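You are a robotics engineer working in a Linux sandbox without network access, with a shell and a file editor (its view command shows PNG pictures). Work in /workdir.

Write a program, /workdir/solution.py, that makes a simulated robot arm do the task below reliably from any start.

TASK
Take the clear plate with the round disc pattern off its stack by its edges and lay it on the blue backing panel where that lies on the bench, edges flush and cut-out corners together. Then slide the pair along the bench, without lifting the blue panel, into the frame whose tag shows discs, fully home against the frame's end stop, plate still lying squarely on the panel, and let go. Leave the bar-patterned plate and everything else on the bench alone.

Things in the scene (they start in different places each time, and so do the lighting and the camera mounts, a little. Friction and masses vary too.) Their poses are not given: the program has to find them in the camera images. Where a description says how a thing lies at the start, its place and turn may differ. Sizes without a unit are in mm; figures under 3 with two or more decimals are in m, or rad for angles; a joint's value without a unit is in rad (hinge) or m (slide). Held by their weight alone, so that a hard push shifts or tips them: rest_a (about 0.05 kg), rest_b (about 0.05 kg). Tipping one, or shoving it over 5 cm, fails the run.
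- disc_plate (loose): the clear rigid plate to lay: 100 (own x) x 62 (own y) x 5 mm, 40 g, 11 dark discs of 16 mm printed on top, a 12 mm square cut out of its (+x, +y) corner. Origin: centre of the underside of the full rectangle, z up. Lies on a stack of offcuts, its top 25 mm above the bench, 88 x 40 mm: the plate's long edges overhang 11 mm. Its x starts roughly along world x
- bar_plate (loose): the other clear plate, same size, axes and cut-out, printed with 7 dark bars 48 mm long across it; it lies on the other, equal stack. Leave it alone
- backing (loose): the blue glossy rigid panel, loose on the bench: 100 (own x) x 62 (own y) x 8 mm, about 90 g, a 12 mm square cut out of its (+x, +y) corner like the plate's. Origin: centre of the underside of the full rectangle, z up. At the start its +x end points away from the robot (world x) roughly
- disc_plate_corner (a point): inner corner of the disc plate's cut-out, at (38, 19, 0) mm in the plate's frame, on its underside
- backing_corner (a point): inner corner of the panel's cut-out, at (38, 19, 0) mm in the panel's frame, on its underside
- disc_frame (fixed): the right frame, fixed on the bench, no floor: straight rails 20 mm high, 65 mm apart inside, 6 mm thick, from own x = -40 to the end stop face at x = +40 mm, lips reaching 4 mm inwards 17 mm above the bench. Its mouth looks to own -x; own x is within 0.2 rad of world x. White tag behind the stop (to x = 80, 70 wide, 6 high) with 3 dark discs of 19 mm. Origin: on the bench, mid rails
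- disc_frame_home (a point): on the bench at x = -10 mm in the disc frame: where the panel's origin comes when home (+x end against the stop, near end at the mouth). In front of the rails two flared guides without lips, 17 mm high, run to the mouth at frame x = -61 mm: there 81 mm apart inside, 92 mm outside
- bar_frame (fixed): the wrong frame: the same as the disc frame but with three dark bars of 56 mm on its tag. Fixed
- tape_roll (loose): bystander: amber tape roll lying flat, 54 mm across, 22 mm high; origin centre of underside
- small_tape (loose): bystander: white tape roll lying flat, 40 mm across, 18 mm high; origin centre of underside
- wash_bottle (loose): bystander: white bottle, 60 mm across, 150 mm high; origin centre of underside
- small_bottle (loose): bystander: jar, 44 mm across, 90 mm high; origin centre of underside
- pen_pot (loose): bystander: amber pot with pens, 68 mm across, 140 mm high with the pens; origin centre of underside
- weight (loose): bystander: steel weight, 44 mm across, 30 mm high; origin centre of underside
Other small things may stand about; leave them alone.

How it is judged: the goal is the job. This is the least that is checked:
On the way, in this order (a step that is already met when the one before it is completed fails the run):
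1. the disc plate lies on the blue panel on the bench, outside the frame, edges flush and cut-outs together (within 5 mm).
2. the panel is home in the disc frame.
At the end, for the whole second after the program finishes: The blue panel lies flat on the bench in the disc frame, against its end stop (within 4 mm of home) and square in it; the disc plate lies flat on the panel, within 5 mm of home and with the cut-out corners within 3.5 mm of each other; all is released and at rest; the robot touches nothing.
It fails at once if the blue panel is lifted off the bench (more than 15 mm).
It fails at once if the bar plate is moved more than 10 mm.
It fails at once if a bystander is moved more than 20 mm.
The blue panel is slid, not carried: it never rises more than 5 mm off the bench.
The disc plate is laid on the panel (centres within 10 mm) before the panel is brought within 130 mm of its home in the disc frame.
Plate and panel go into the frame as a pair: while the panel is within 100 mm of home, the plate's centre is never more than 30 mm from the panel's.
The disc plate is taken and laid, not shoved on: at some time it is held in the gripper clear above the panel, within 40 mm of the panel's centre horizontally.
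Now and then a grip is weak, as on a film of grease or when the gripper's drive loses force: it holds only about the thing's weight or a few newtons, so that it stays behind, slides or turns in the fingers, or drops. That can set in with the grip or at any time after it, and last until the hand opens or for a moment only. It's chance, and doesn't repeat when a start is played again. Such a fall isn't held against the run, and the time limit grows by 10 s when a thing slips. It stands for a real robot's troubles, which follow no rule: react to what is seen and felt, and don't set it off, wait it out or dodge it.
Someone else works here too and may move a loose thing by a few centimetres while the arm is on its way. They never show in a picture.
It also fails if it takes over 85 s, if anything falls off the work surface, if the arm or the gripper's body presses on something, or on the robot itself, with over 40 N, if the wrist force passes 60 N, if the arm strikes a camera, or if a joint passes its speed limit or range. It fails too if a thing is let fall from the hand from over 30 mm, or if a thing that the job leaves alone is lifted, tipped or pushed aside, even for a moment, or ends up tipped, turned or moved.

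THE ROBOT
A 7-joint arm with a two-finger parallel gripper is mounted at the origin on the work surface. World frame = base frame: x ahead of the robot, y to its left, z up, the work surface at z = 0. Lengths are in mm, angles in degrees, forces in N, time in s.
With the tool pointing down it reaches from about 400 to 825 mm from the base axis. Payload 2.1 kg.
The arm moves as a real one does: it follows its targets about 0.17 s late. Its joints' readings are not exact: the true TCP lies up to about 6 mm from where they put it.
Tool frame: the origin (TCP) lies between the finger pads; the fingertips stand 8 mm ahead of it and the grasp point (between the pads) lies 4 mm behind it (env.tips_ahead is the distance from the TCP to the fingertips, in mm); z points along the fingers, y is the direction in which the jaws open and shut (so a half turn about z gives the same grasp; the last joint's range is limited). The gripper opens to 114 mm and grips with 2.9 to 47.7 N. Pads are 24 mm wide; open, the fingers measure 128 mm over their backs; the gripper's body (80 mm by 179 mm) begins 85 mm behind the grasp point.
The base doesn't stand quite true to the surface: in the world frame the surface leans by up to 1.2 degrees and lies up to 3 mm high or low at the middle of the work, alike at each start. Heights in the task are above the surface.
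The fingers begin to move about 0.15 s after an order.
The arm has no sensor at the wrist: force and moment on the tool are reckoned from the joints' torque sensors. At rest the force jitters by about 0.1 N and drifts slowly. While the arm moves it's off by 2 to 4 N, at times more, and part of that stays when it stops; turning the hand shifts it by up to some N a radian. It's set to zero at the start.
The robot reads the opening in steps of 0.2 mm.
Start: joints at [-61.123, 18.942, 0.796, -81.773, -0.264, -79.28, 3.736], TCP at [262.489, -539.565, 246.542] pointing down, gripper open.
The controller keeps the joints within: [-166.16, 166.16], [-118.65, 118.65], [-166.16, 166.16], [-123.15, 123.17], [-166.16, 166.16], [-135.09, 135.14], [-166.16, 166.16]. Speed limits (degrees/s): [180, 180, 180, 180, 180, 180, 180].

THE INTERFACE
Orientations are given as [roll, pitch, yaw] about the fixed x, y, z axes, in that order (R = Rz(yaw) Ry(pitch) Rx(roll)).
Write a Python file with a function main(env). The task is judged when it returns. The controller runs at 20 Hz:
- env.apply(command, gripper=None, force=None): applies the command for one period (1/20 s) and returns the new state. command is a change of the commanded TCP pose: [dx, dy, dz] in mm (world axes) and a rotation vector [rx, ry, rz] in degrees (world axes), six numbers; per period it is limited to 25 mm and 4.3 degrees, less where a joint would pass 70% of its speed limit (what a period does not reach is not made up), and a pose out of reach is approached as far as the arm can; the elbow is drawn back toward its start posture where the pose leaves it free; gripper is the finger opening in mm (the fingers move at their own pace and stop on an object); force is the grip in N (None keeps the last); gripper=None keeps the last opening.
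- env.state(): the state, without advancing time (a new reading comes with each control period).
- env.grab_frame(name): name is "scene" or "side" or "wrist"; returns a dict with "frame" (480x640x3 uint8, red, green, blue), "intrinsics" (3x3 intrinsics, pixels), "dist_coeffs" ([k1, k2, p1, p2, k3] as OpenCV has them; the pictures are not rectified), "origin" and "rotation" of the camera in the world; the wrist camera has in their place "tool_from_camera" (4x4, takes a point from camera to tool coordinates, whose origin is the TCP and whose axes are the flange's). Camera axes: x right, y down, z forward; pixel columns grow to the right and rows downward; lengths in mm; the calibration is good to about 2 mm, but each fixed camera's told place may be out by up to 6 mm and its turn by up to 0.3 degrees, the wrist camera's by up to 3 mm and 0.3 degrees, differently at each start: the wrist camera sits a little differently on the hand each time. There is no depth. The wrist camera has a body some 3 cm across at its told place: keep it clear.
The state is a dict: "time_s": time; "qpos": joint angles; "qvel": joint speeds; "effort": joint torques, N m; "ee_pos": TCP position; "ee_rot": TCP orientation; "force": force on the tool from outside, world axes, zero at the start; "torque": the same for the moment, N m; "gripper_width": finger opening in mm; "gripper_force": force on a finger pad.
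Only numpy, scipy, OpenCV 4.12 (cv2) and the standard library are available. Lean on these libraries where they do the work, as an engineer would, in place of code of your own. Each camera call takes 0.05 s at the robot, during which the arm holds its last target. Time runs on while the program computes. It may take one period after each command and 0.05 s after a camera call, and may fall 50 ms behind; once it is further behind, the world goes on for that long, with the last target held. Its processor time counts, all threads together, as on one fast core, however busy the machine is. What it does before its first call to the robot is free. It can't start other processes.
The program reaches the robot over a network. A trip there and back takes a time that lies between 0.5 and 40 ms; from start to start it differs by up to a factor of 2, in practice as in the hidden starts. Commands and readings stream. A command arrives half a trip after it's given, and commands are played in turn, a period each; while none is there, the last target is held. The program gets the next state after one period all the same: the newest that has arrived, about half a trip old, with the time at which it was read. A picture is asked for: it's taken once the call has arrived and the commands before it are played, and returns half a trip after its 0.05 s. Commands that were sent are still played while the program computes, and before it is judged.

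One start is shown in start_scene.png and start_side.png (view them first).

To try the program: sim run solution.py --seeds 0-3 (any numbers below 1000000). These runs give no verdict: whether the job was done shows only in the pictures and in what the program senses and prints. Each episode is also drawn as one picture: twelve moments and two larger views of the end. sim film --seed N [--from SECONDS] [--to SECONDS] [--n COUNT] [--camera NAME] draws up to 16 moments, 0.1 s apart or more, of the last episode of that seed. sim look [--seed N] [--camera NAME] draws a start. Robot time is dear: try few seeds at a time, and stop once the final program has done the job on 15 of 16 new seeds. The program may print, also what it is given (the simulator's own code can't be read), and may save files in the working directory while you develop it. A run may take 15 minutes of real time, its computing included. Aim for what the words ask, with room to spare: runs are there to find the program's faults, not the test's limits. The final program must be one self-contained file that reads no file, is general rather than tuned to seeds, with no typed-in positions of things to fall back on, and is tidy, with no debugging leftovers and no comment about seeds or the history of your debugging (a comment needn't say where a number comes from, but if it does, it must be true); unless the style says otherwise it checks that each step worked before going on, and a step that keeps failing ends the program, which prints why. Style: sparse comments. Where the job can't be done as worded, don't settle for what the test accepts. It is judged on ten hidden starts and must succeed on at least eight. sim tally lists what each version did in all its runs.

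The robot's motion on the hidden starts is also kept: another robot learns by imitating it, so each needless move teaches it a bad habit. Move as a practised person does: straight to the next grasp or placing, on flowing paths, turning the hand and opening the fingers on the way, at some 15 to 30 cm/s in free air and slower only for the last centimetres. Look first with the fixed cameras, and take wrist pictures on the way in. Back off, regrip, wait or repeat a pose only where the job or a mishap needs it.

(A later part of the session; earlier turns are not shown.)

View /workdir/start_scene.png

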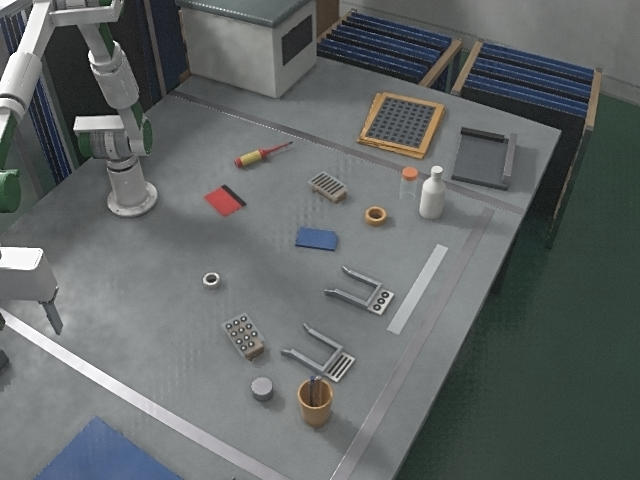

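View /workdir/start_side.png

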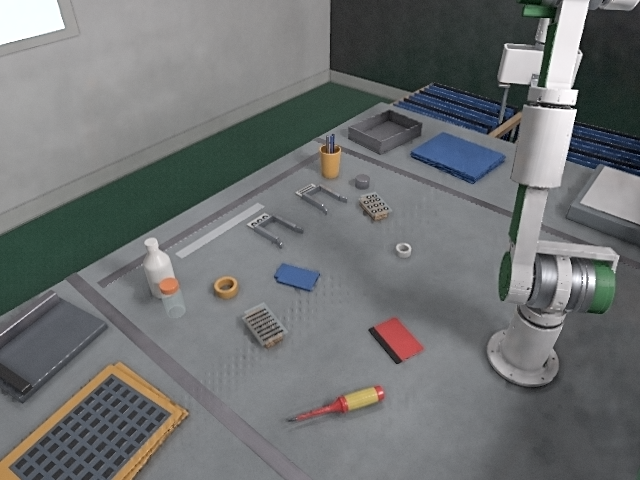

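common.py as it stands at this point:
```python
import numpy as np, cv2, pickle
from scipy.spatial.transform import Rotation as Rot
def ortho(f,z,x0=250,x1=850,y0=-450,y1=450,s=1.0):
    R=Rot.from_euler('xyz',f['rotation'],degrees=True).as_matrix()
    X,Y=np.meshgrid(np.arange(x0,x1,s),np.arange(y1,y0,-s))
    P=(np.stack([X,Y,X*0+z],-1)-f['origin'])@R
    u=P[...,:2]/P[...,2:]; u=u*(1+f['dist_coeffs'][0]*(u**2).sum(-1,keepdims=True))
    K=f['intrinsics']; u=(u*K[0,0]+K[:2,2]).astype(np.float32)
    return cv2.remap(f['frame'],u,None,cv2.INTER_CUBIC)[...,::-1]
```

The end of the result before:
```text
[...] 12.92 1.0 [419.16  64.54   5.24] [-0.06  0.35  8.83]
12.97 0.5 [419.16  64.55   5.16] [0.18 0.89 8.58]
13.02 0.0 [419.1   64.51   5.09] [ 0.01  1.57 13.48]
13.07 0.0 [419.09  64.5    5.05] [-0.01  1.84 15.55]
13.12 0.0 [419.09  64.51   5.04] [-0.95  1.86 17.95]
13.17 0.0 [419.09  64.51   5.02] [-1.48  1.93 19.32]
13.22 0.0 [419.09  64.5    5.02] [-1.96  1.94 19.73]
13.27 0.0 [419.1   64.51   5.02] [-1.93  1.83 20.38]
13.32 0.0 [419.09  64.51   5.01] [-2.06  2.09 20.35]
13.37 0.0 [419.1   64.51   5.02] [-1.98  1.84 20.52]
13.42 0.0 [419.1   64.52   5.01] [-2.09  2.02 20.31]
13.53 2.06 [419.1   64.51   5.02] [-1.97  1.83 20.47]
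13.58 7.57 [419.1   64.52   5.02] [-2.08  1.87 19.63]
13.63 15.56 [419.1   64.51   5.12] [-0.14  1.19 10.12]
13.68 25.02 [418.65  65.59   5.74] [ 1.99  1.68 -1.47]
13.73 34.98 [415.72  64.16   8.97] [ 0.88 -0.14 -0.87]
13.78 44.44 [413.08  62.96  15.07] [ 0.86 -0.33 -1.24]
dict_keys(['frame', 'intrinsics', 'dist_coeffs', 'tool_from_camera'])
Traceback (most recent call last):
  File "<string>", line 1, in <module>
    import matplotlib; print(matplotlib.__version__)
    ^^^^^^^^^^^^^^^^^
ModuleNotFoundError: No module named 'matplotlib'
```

```bash
cd /workdir; cat >> common.py <<'E'
def wcam(f,s):
    T=np.eye(4); T[:3,:3]=Rot.from_euler('xyz',s['ee_rot'],degrees=True).as_matrix(); T[:3,3]=s['ee_pos']
    T=T@f['tool_from_camera']; g=dict(f); g['origin']=T[:3,3]; g['rotation']=Rot.from_matrix(T[:3,:3]).as_euler('xyz',degrees=True); return g
def local(f,x,y,a,z,hx=70,hy=50,s=.125):
    R=Rot.from_euler('xyz',f['rotation'],degrees=True).as_matrix()
    U,V=np.meshgrid(np.arange(-hx,hx,s),np.arange(hy,-hy,-s)); c,sn=np.cos(np.radians(a)),np.sin(np.radians(a))
    P=(np.stack([x+c*U-sn*V,y+sn*U+c*V,U*0+z],-1)-f['origin'])@R
    u=P[...,:2]/P[...,2:]; u=u*(1+f['dist_coeffs'][0]*(u**2).sum(-1,keepdims=True))
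    K=f['intrinsics']; u=(u*K[0,0]+K[:2,2]).astype(np.float32)
    return cv2.remap(f['frame'],u,None,cv2.INTER_CUBIC)[...,::-1].copy()
E
python3 - <<'E'
from common import *
out=[]
for sd in (0,12):
    log,pics=pickle.load(open(f'data/p1_{sd}.pkl','rb'))
    row=[]
    for tag,z,dx,sc in (('plate55',28,0,1),('fr20',18,30,1.4)):
        t,f,a,b,n=[p for p in pics if p[0]==tag][0]
        c=log[n-1][0]; an=np.radians(c[3])
        row.append(cv2.resize(local(wcam(f,b),c[0]+dx*np.cos(an),c[1]+dx*np.sin(an),c[3],z,70*sc,50*sc,.14*sc),(1000,714)))
    out.append(np.hstack(row))
cv2.imwrite('m.png',np.vstack(out))
E
```

View /workdir/m.png

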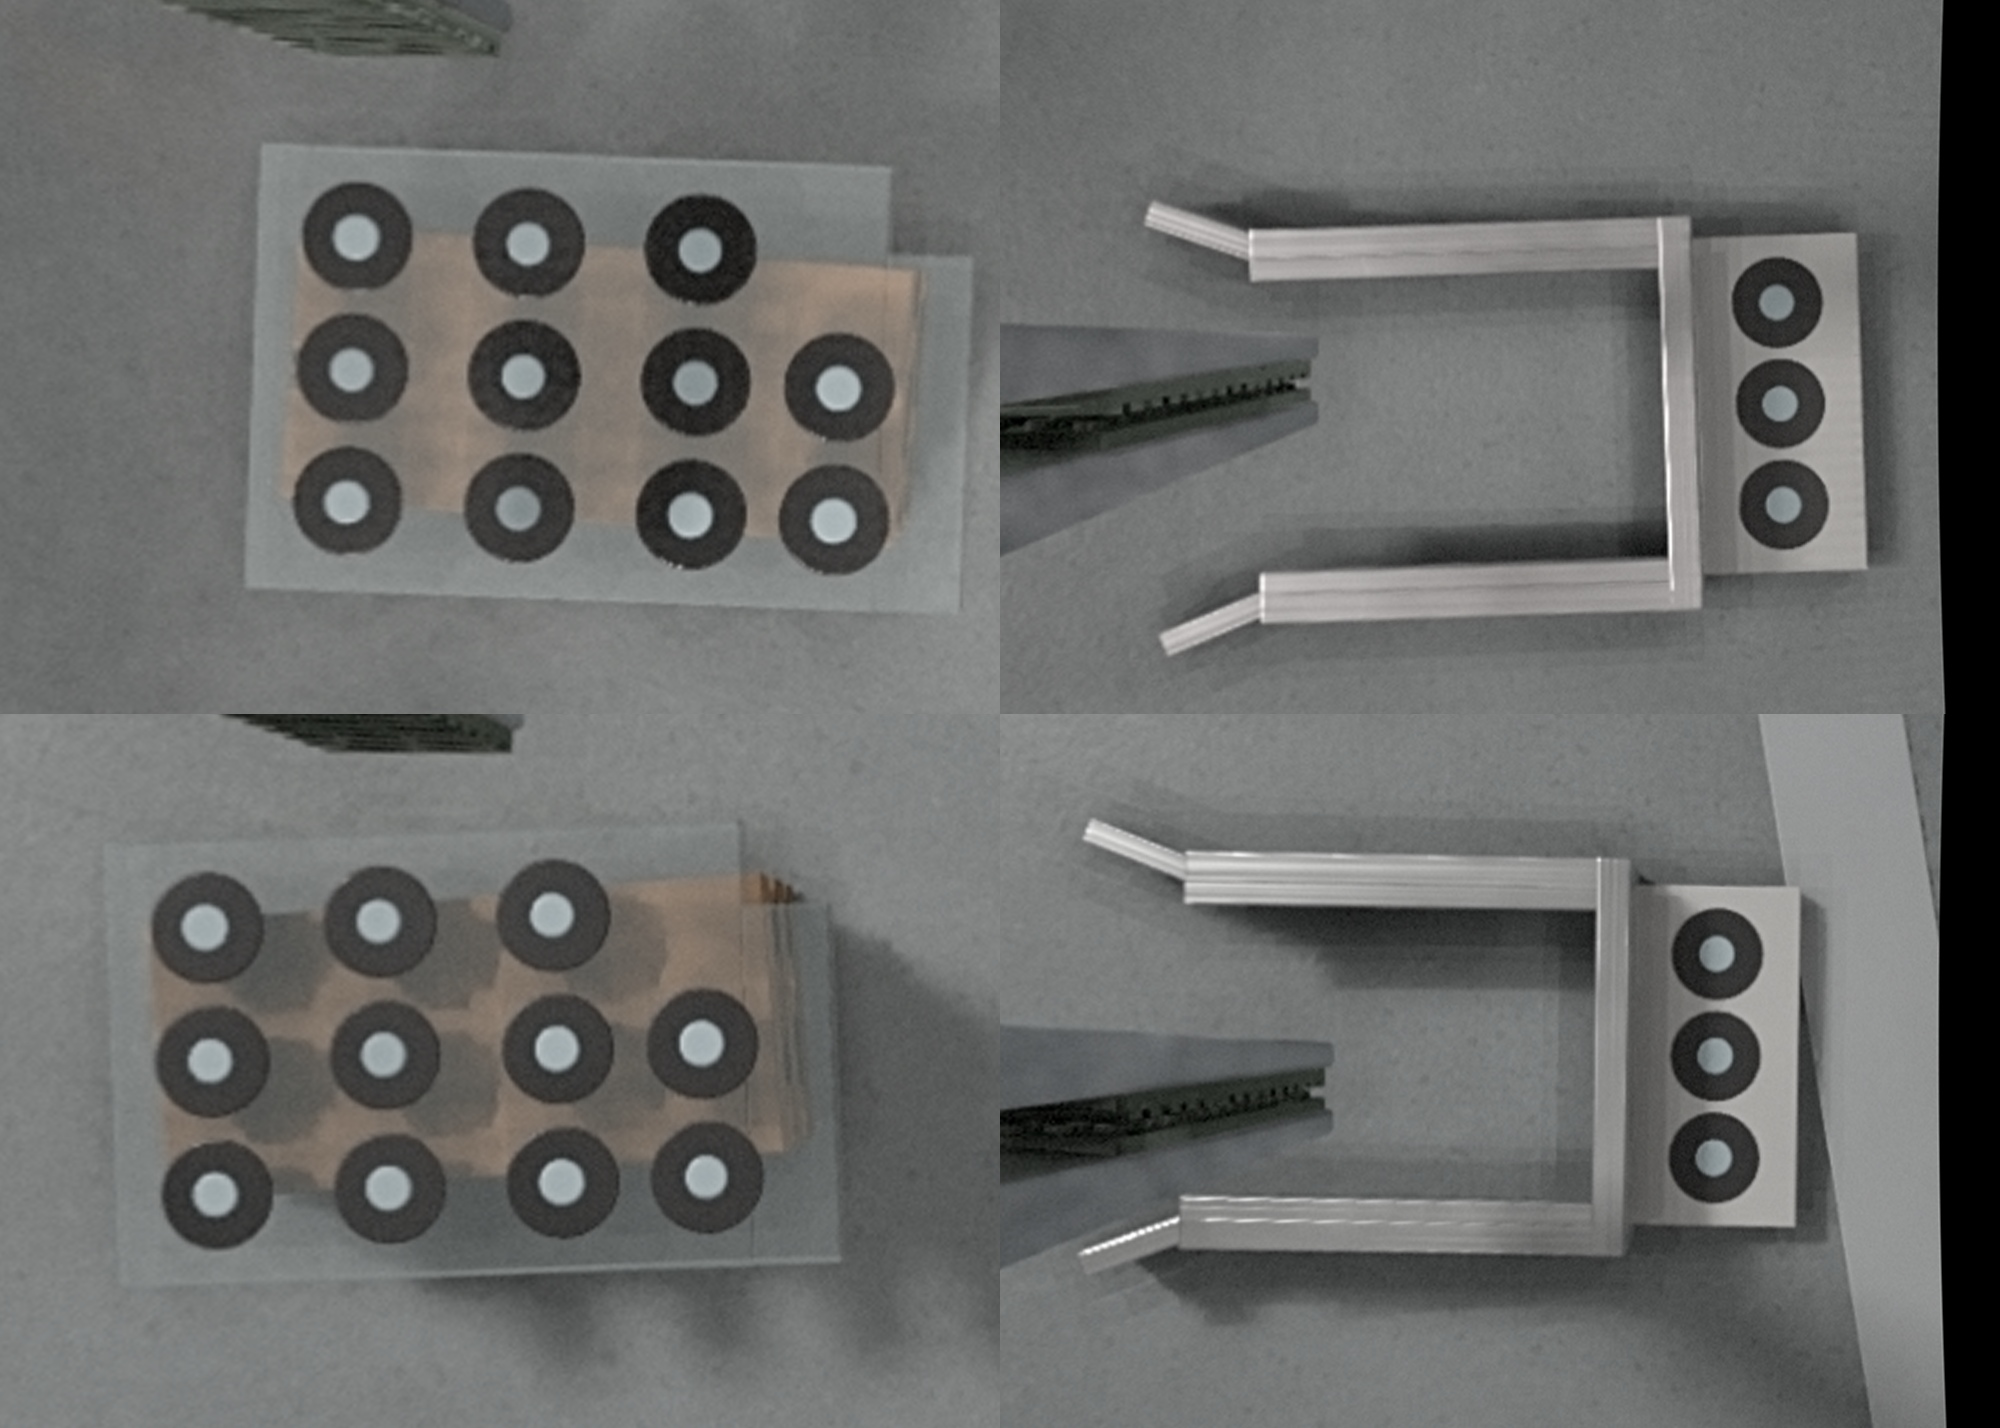

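```bash
cd /workdir; for s in $(seq 16 45); do f=$(sim look --seed $s | awk '{print $2}'); mv $f data/look$s.png; done; python3 - <<'E'
from common import *
f=pickle.load(open('data/start0.pkl','rb'))['scene']; I=[]
for s in range(16,46):
    f['frame']=cv2.imread(f'data/look{s}.png')[...,::-1].copy(); o=ortho(f,10,s=2).copy(); cv2.putText(o,str(s),(5,25),0,.8,(0,255,255),2); I.append(o)
cv2.imwrite('m.png',np.vstack([np.hstack(I[i:i+8]+[I[0]*0]*(8-len(I[i:i+8]))) for i in range(0,30,8)]))
E
```

View /workdir/m.png

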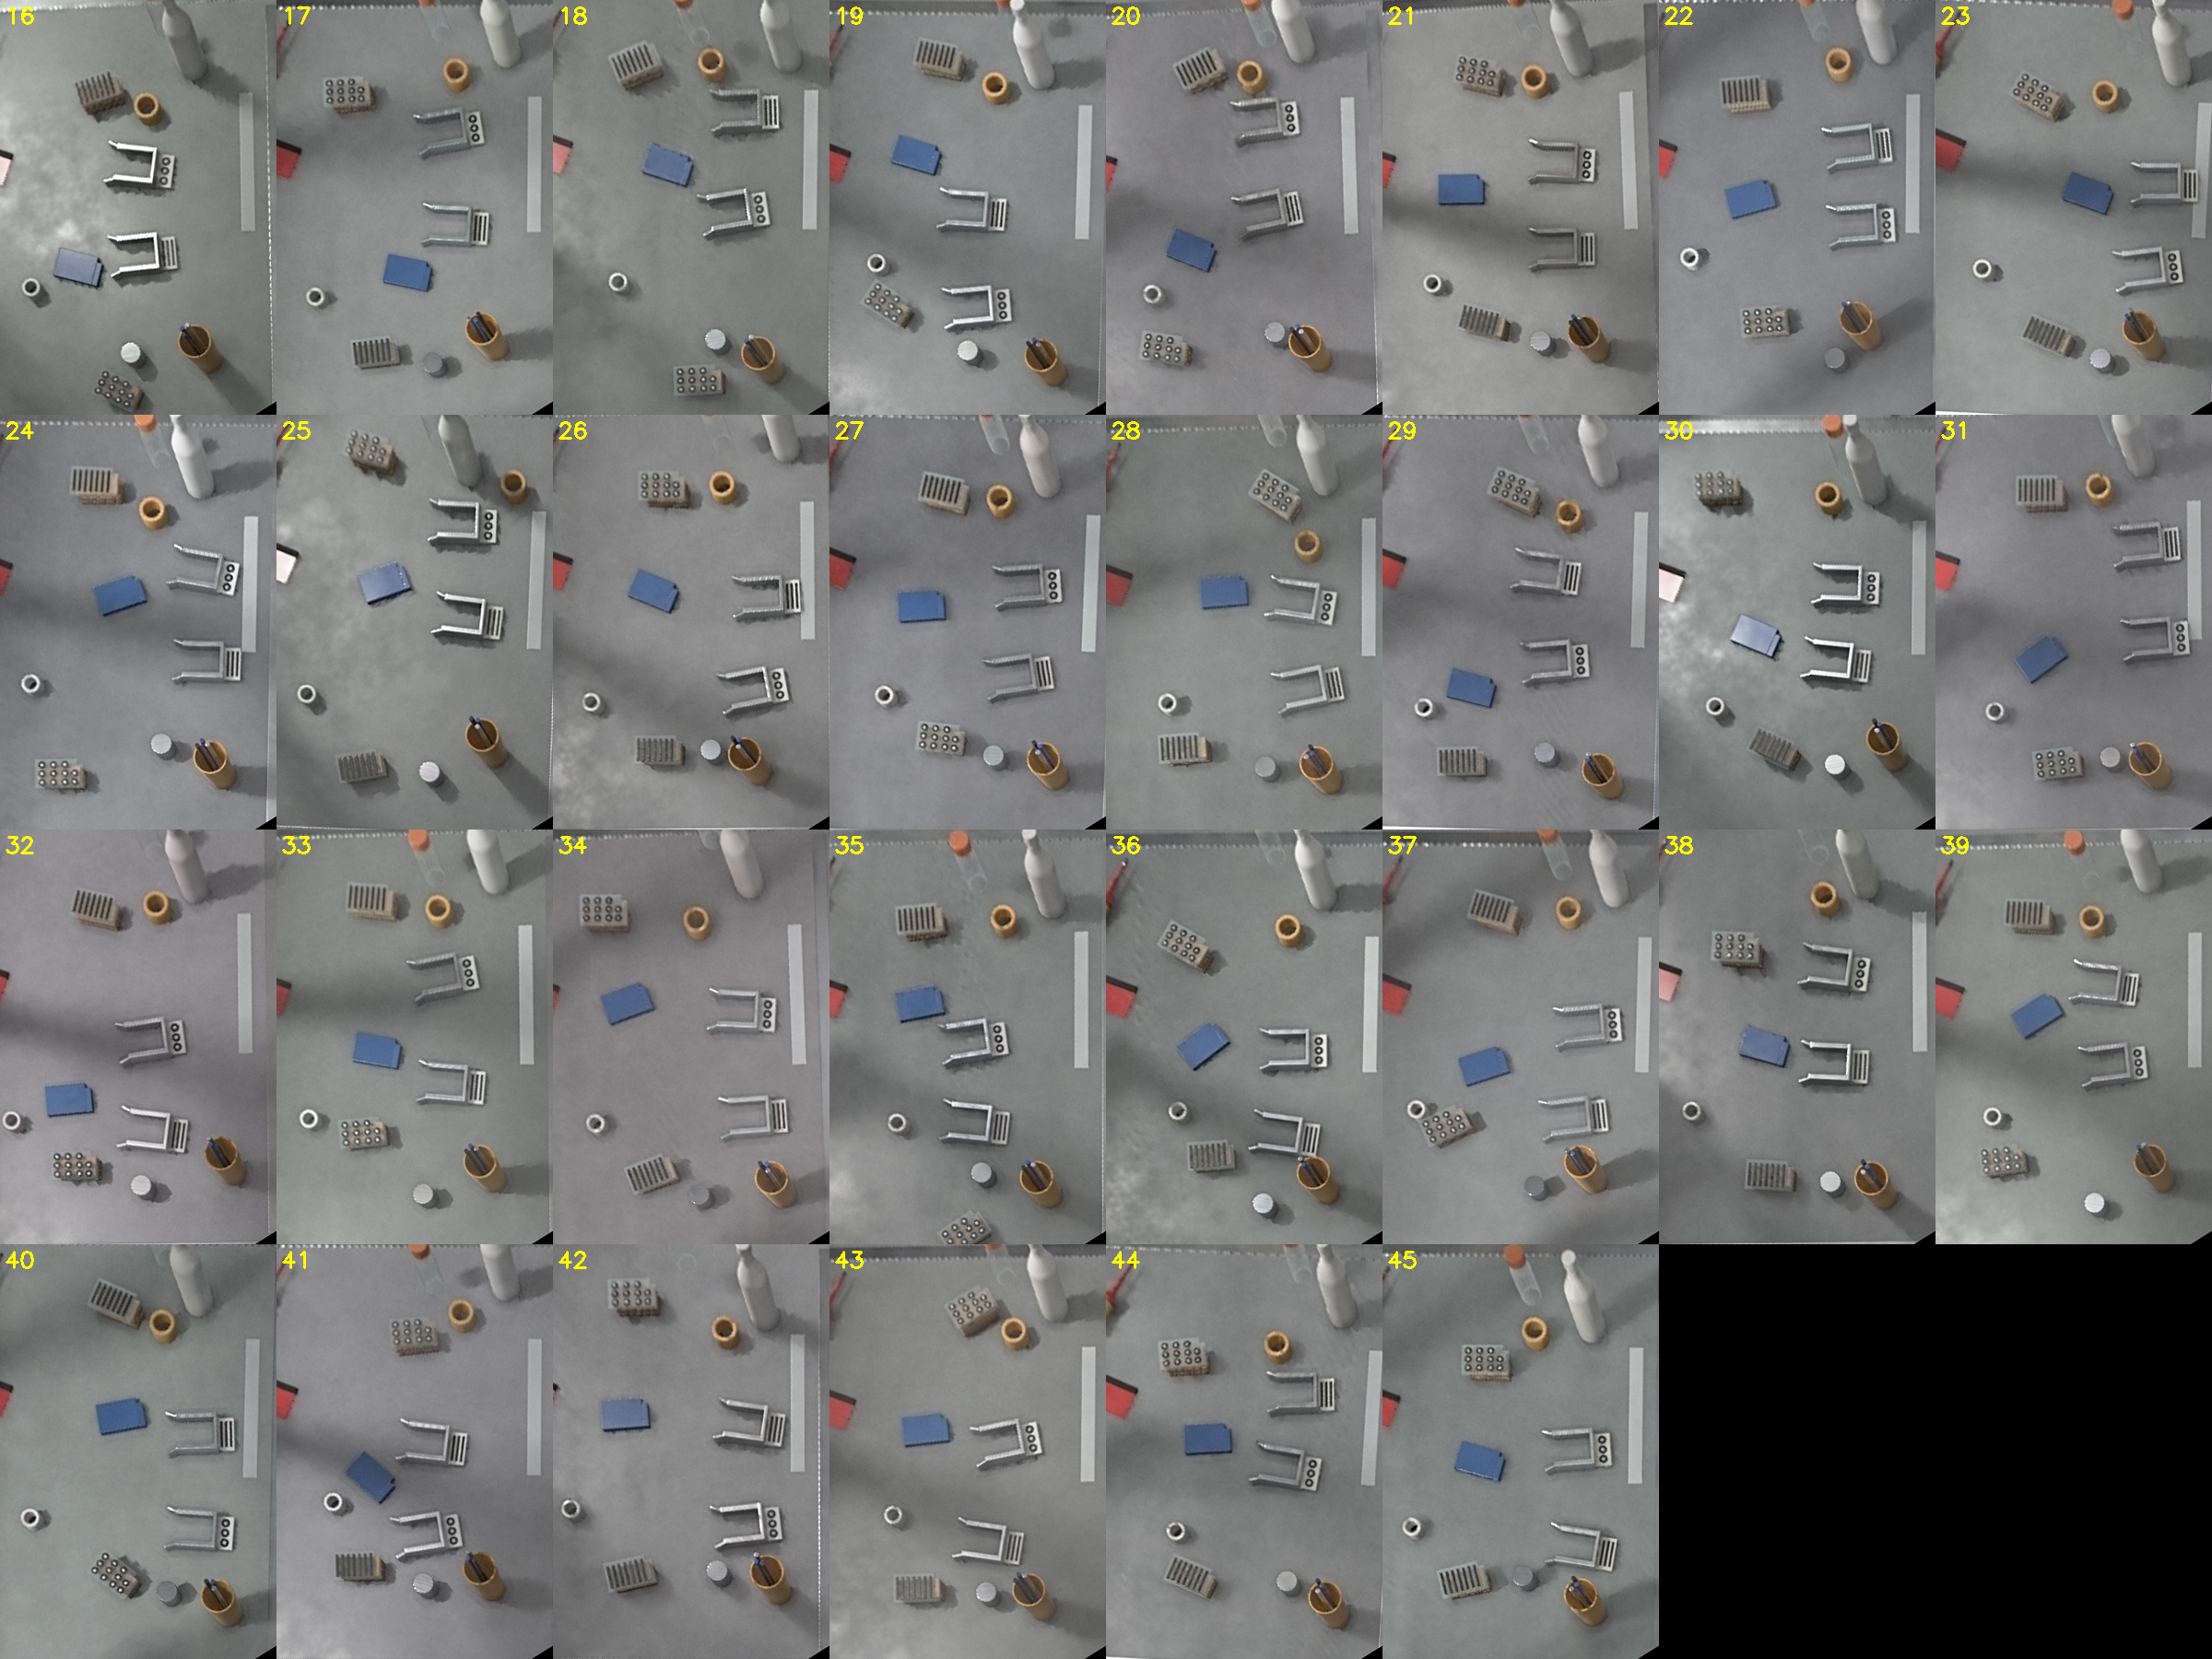

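```bash
cd /workdir; python3 - <<'E'
from common import *
def proj(f,P):
    T=np.linalg.inv(f['tool_from_camera']); return cv2.projectPoints(np.array(P,float),cv2.Rodrigues(T[:3,:3])[0],T[:3,3],f['intrinsics'],f['dist_coeffs'])[0][:,0]
rows=[]
items=[(p[1],p[3]) for sd in (0,12) for p in pickle.load(open(f'data/p1_{sd}.pkl','rb'))[1][:1]]+[(d['wrist'],d['state']) for d in (pickle.load(open(f'data/start{s}.pkl','rb')) for s in (1,5))]
for f,s in items:
    w=s['gripper_width']/2; r=[]
    for sg in (-1,1):
        U=proj(f,[[12,sg*w,8],[-12,sg*w,8],[-12,sg*w,-28],[12,sg*w,-28]])
        x0,y0=int(U[:,0].mean()-60),270
        c=cv2.resize(f['frame'][y0:y0+190,x0:x0+120,::-1],None,fx=4,fy=4,interpolation=cv2.INTER_CUBIC)
        c=cv2.convertScaleAbs(c,alpha=1.7)
        for u in U: cv2.circle(c,tuple(int(v) for v in (u-[x0,y0]+.5)*4),3,(0,0,255),-1)
        r.append(c)
    rows.append(np.hstack(r))
cv2.imwrite('m.png',np.vstack([np.hstack(rows[:2]),np.hstack(rows[2:])]))
E
```

View /workdir/m.png

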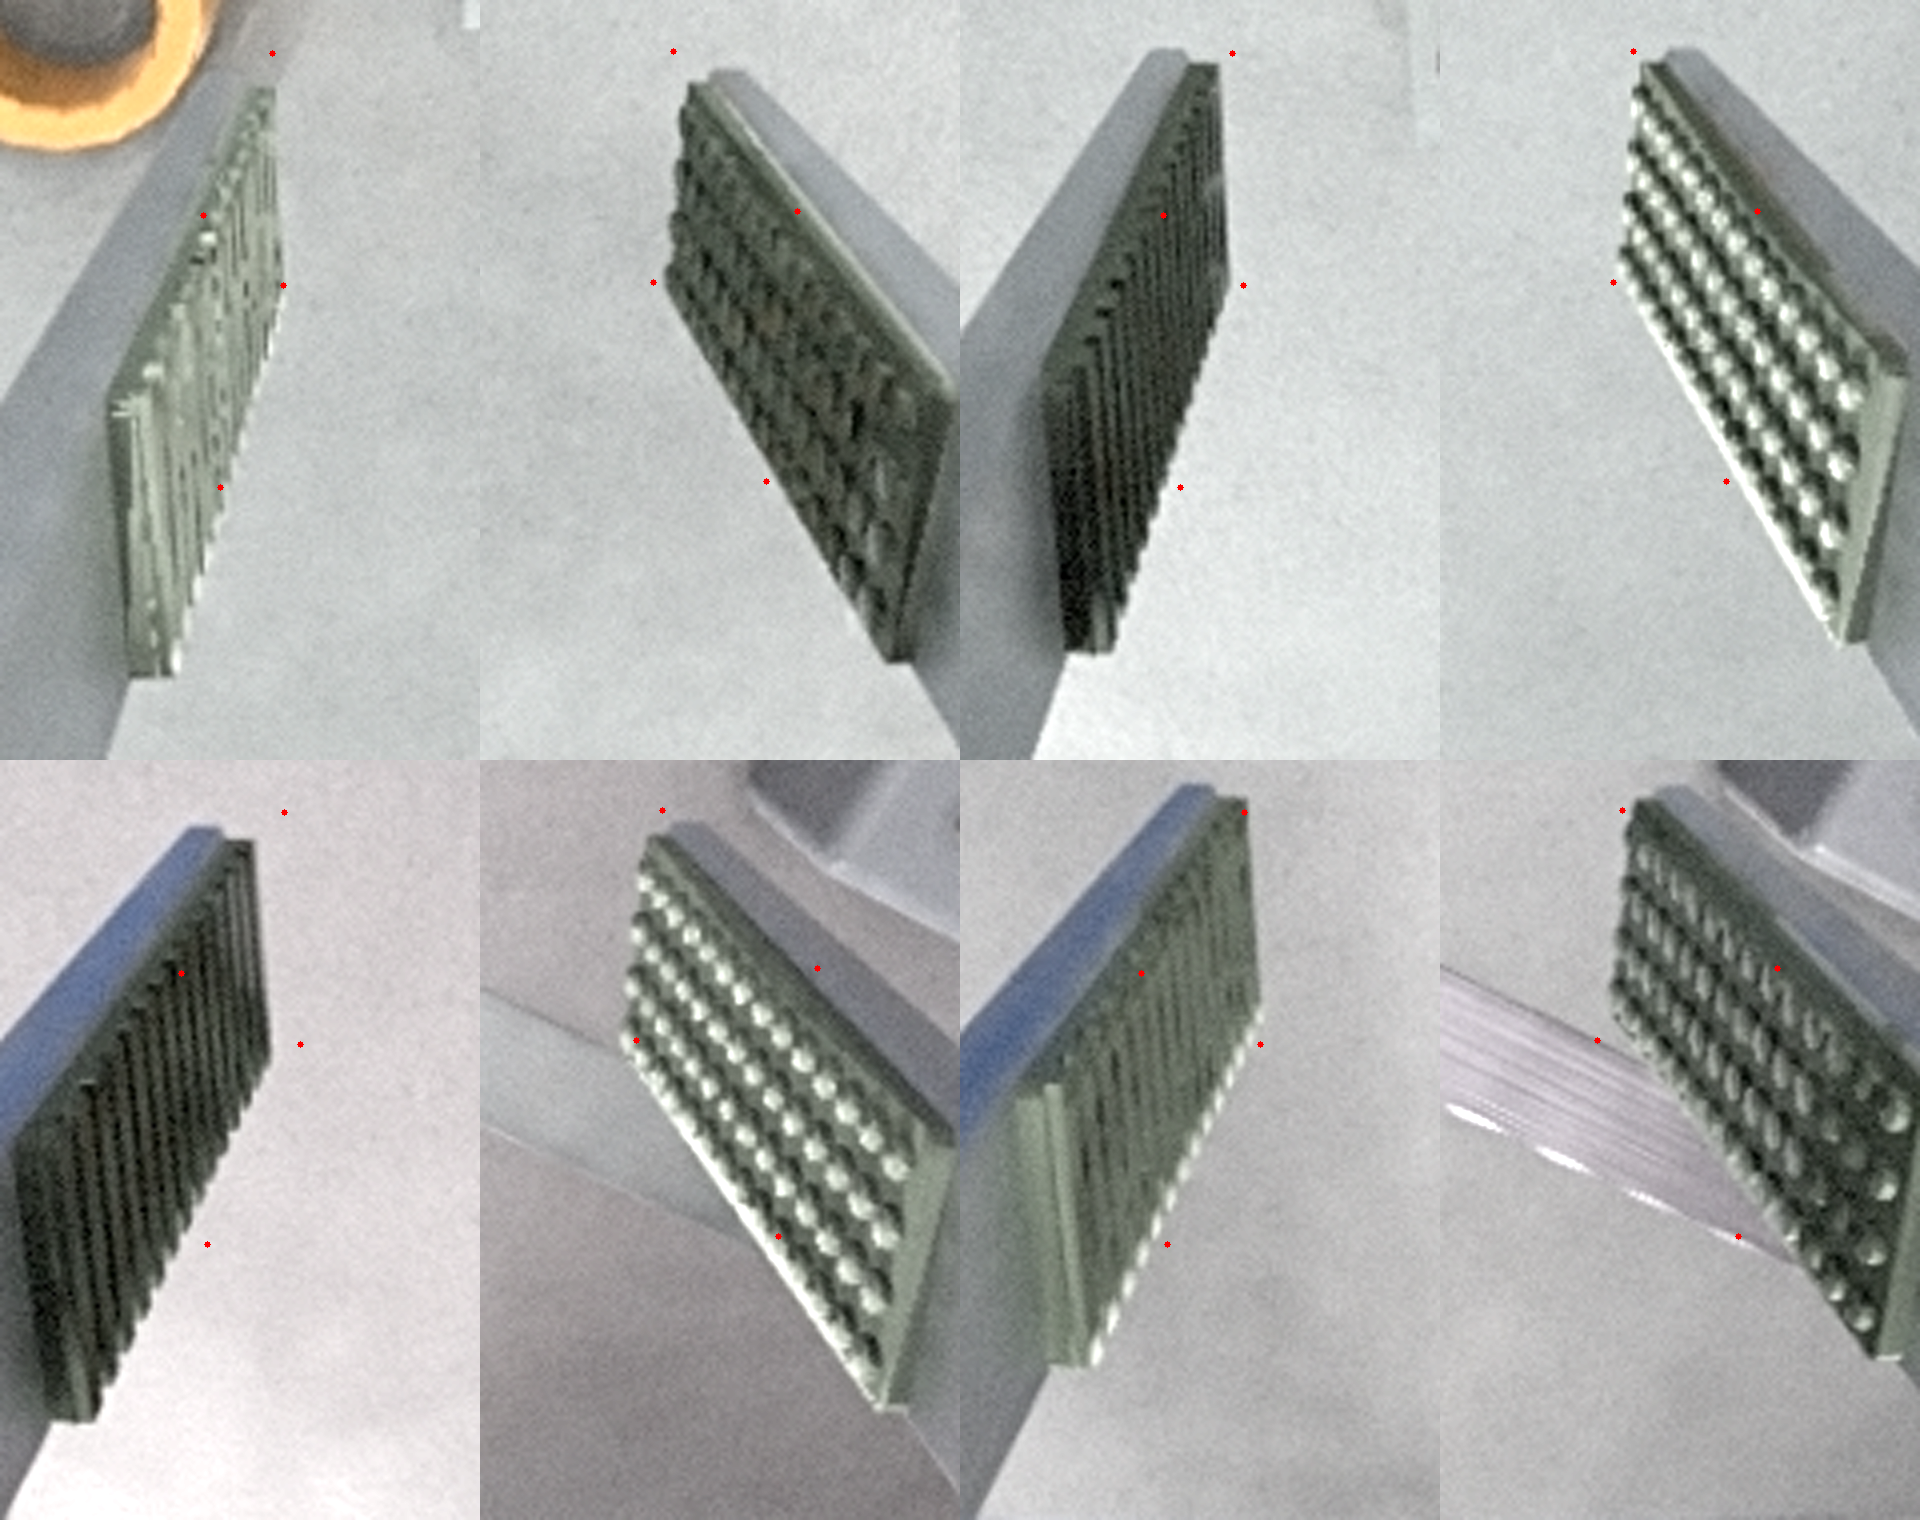

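```bash
cd /workdir; python3 - <<'E'
from common import *
from scipy.optimize import least_squares
np.set_printoptions(precision=2,suppress=True,linewidth=200)
S=[s for sd in (0,12) for c,s in pickle.load(open(f'data/p1_{sd}.pkl','rb'))[0]]
q=np.array([s['qpos'] for s in S]); p=np.array([s['ee_pos'] for s in S]); r=np.hypot(p[:,0],p[:,1])
for i in range(0,len(S),40): print(q[i],r[i].round(),p[i])
a=np.radians(q[:,1]); b=a-np.radians(q[:,3])
A=np.c_[np.sin(a),np.cos(a),np.sin(b),np.cos(b),a*0]; B=np.c_[np.cos(a),-np.sin(a),np.cos(b),-np.sin(b),a*0+1]
x,*_=np.linalg.lstsq(np.r_[A,B],np.r_[r,p[:,2]],rcond=None); print(x,np.abs(A@x-r).max(),np.abs(B@x-p[:,2]).max())
for q4 in (123.15,122,120):
  b=np.radians(q4); D=np.hypot(x[0]+x[2]*np.cos(b)-x[3]*np.sin(b),x[1]+x[2]*np.sin(b)+x[3]*np.cos(b))
  print(q4,[(z,np.sqrt(D*D-(z-x[4])**2).round()) for z in (8,30,60,100,150,200)])
E
```

```text
[-61.05  18.94   0.99 -82.02  -0.26 -79.09   3.83] 600.0 [ 264.67 -538.01  244.55]
[ -40.15    2.34    5.79 -104.91   -0.31  -72.72   23.49] 459.0 [ 355.63 -290.46  222.05]
[   1.7    10.21   19.   -101.82   -3.69  -68.56   69.08] 525.0 [509.65 127.34 180.06]
[ 16.94  21.22  10.27 -97.98  -4.19 -61.14  73.42] 580.0 [539.88 211.32 102.25]
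[ 20.63  20.49   4.16 -97.56  -1.63 -61.87  68.5 ] 572.0 [536.76 197.75 112.88]
[   0.68   10.54   -4.9  -112.6     1.08  -56.78   10.42] 461.0 [455.99 -66.67 102.97]
[   0.44   16.82   -4.75 -116.53    1.91  -46.71    9.71] 461.0 [456.   -66.34  28.18]
[   0.44   18.76   -4.83 -117.33    2.23  -43.99    9.42] 461.0 [455.89 -66.75   8.25]
[   8.54   14.37    0.13 -113.74    0.01  -51.76    9.66] 476.0 [474.25  35.04  62.95]
[  7.7   24.82   0.01 -98.91  -0.02 -56.24   7.87] 576.0 [574.87  40.5   61.9 ]
[-34.92  12.12  10.49 -97.9   -2.37 -69.91   9.27] 539.0 [ 467.06 -269.53  190.38]
[ -22.09   19.35    6.07 -100.82   -2.33  -59.98    9.97] 556.0 [ 519.4  -199.39  101.19]
[ -16.28   15.8     3.71 -104.11   -1.13  -60.08    3.92] 527.0 [ 503.42 -155.54  112.42]
[   9.34    8.04    4.61 -121.06   -0.83  -50.94  -15.26] 424.0 [419.38  63.39  66.49]
[  16.65   13.09   -3.23 -121.95    1.04  -44.98  -17.07] 424.0 [419.02  64.46  25.61]
[  19.38   15.76   -6.32 -122.25    2.56  -42.1   -18.45] 424.0 [419.1   64.48   5.65]
[  23.     24.41   -7.54 -100.22    3.76  -55.47   13.07] 559.0 [544.51 128.63  62.66]
[ 15.8   37.92  -1.95 -78.17   1.33 -63.64  23.82] 698.0 [683.66 139.37  59.16]
[457.19   9.25 466.35  25.14 -69.75] 12.768293890182349 6.769119809235683
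123.15 [(8, np.float64(419.0)), (30, np.float64(415.0)), (60, np.float64(406.0)), (100, np.float64(391.0)), (150, np.float64(365.0)), (200, np.float64(330.0))]
122 [(8, np.float64(428.0)), (30, np.float64(423.0)), (60, np.float64(415.0)), (100, np.float64(400.0)), (150, np.float64(375.0)), (200, np.float64(341.0))]
120 [(8, np.float64(442.0)), (30, np.float64(437.0)), (60, np.float64(430.0)), (100, np.float64(415.0)), (150, np.float64(391.0)), (200, np.float64(359.0))]
```

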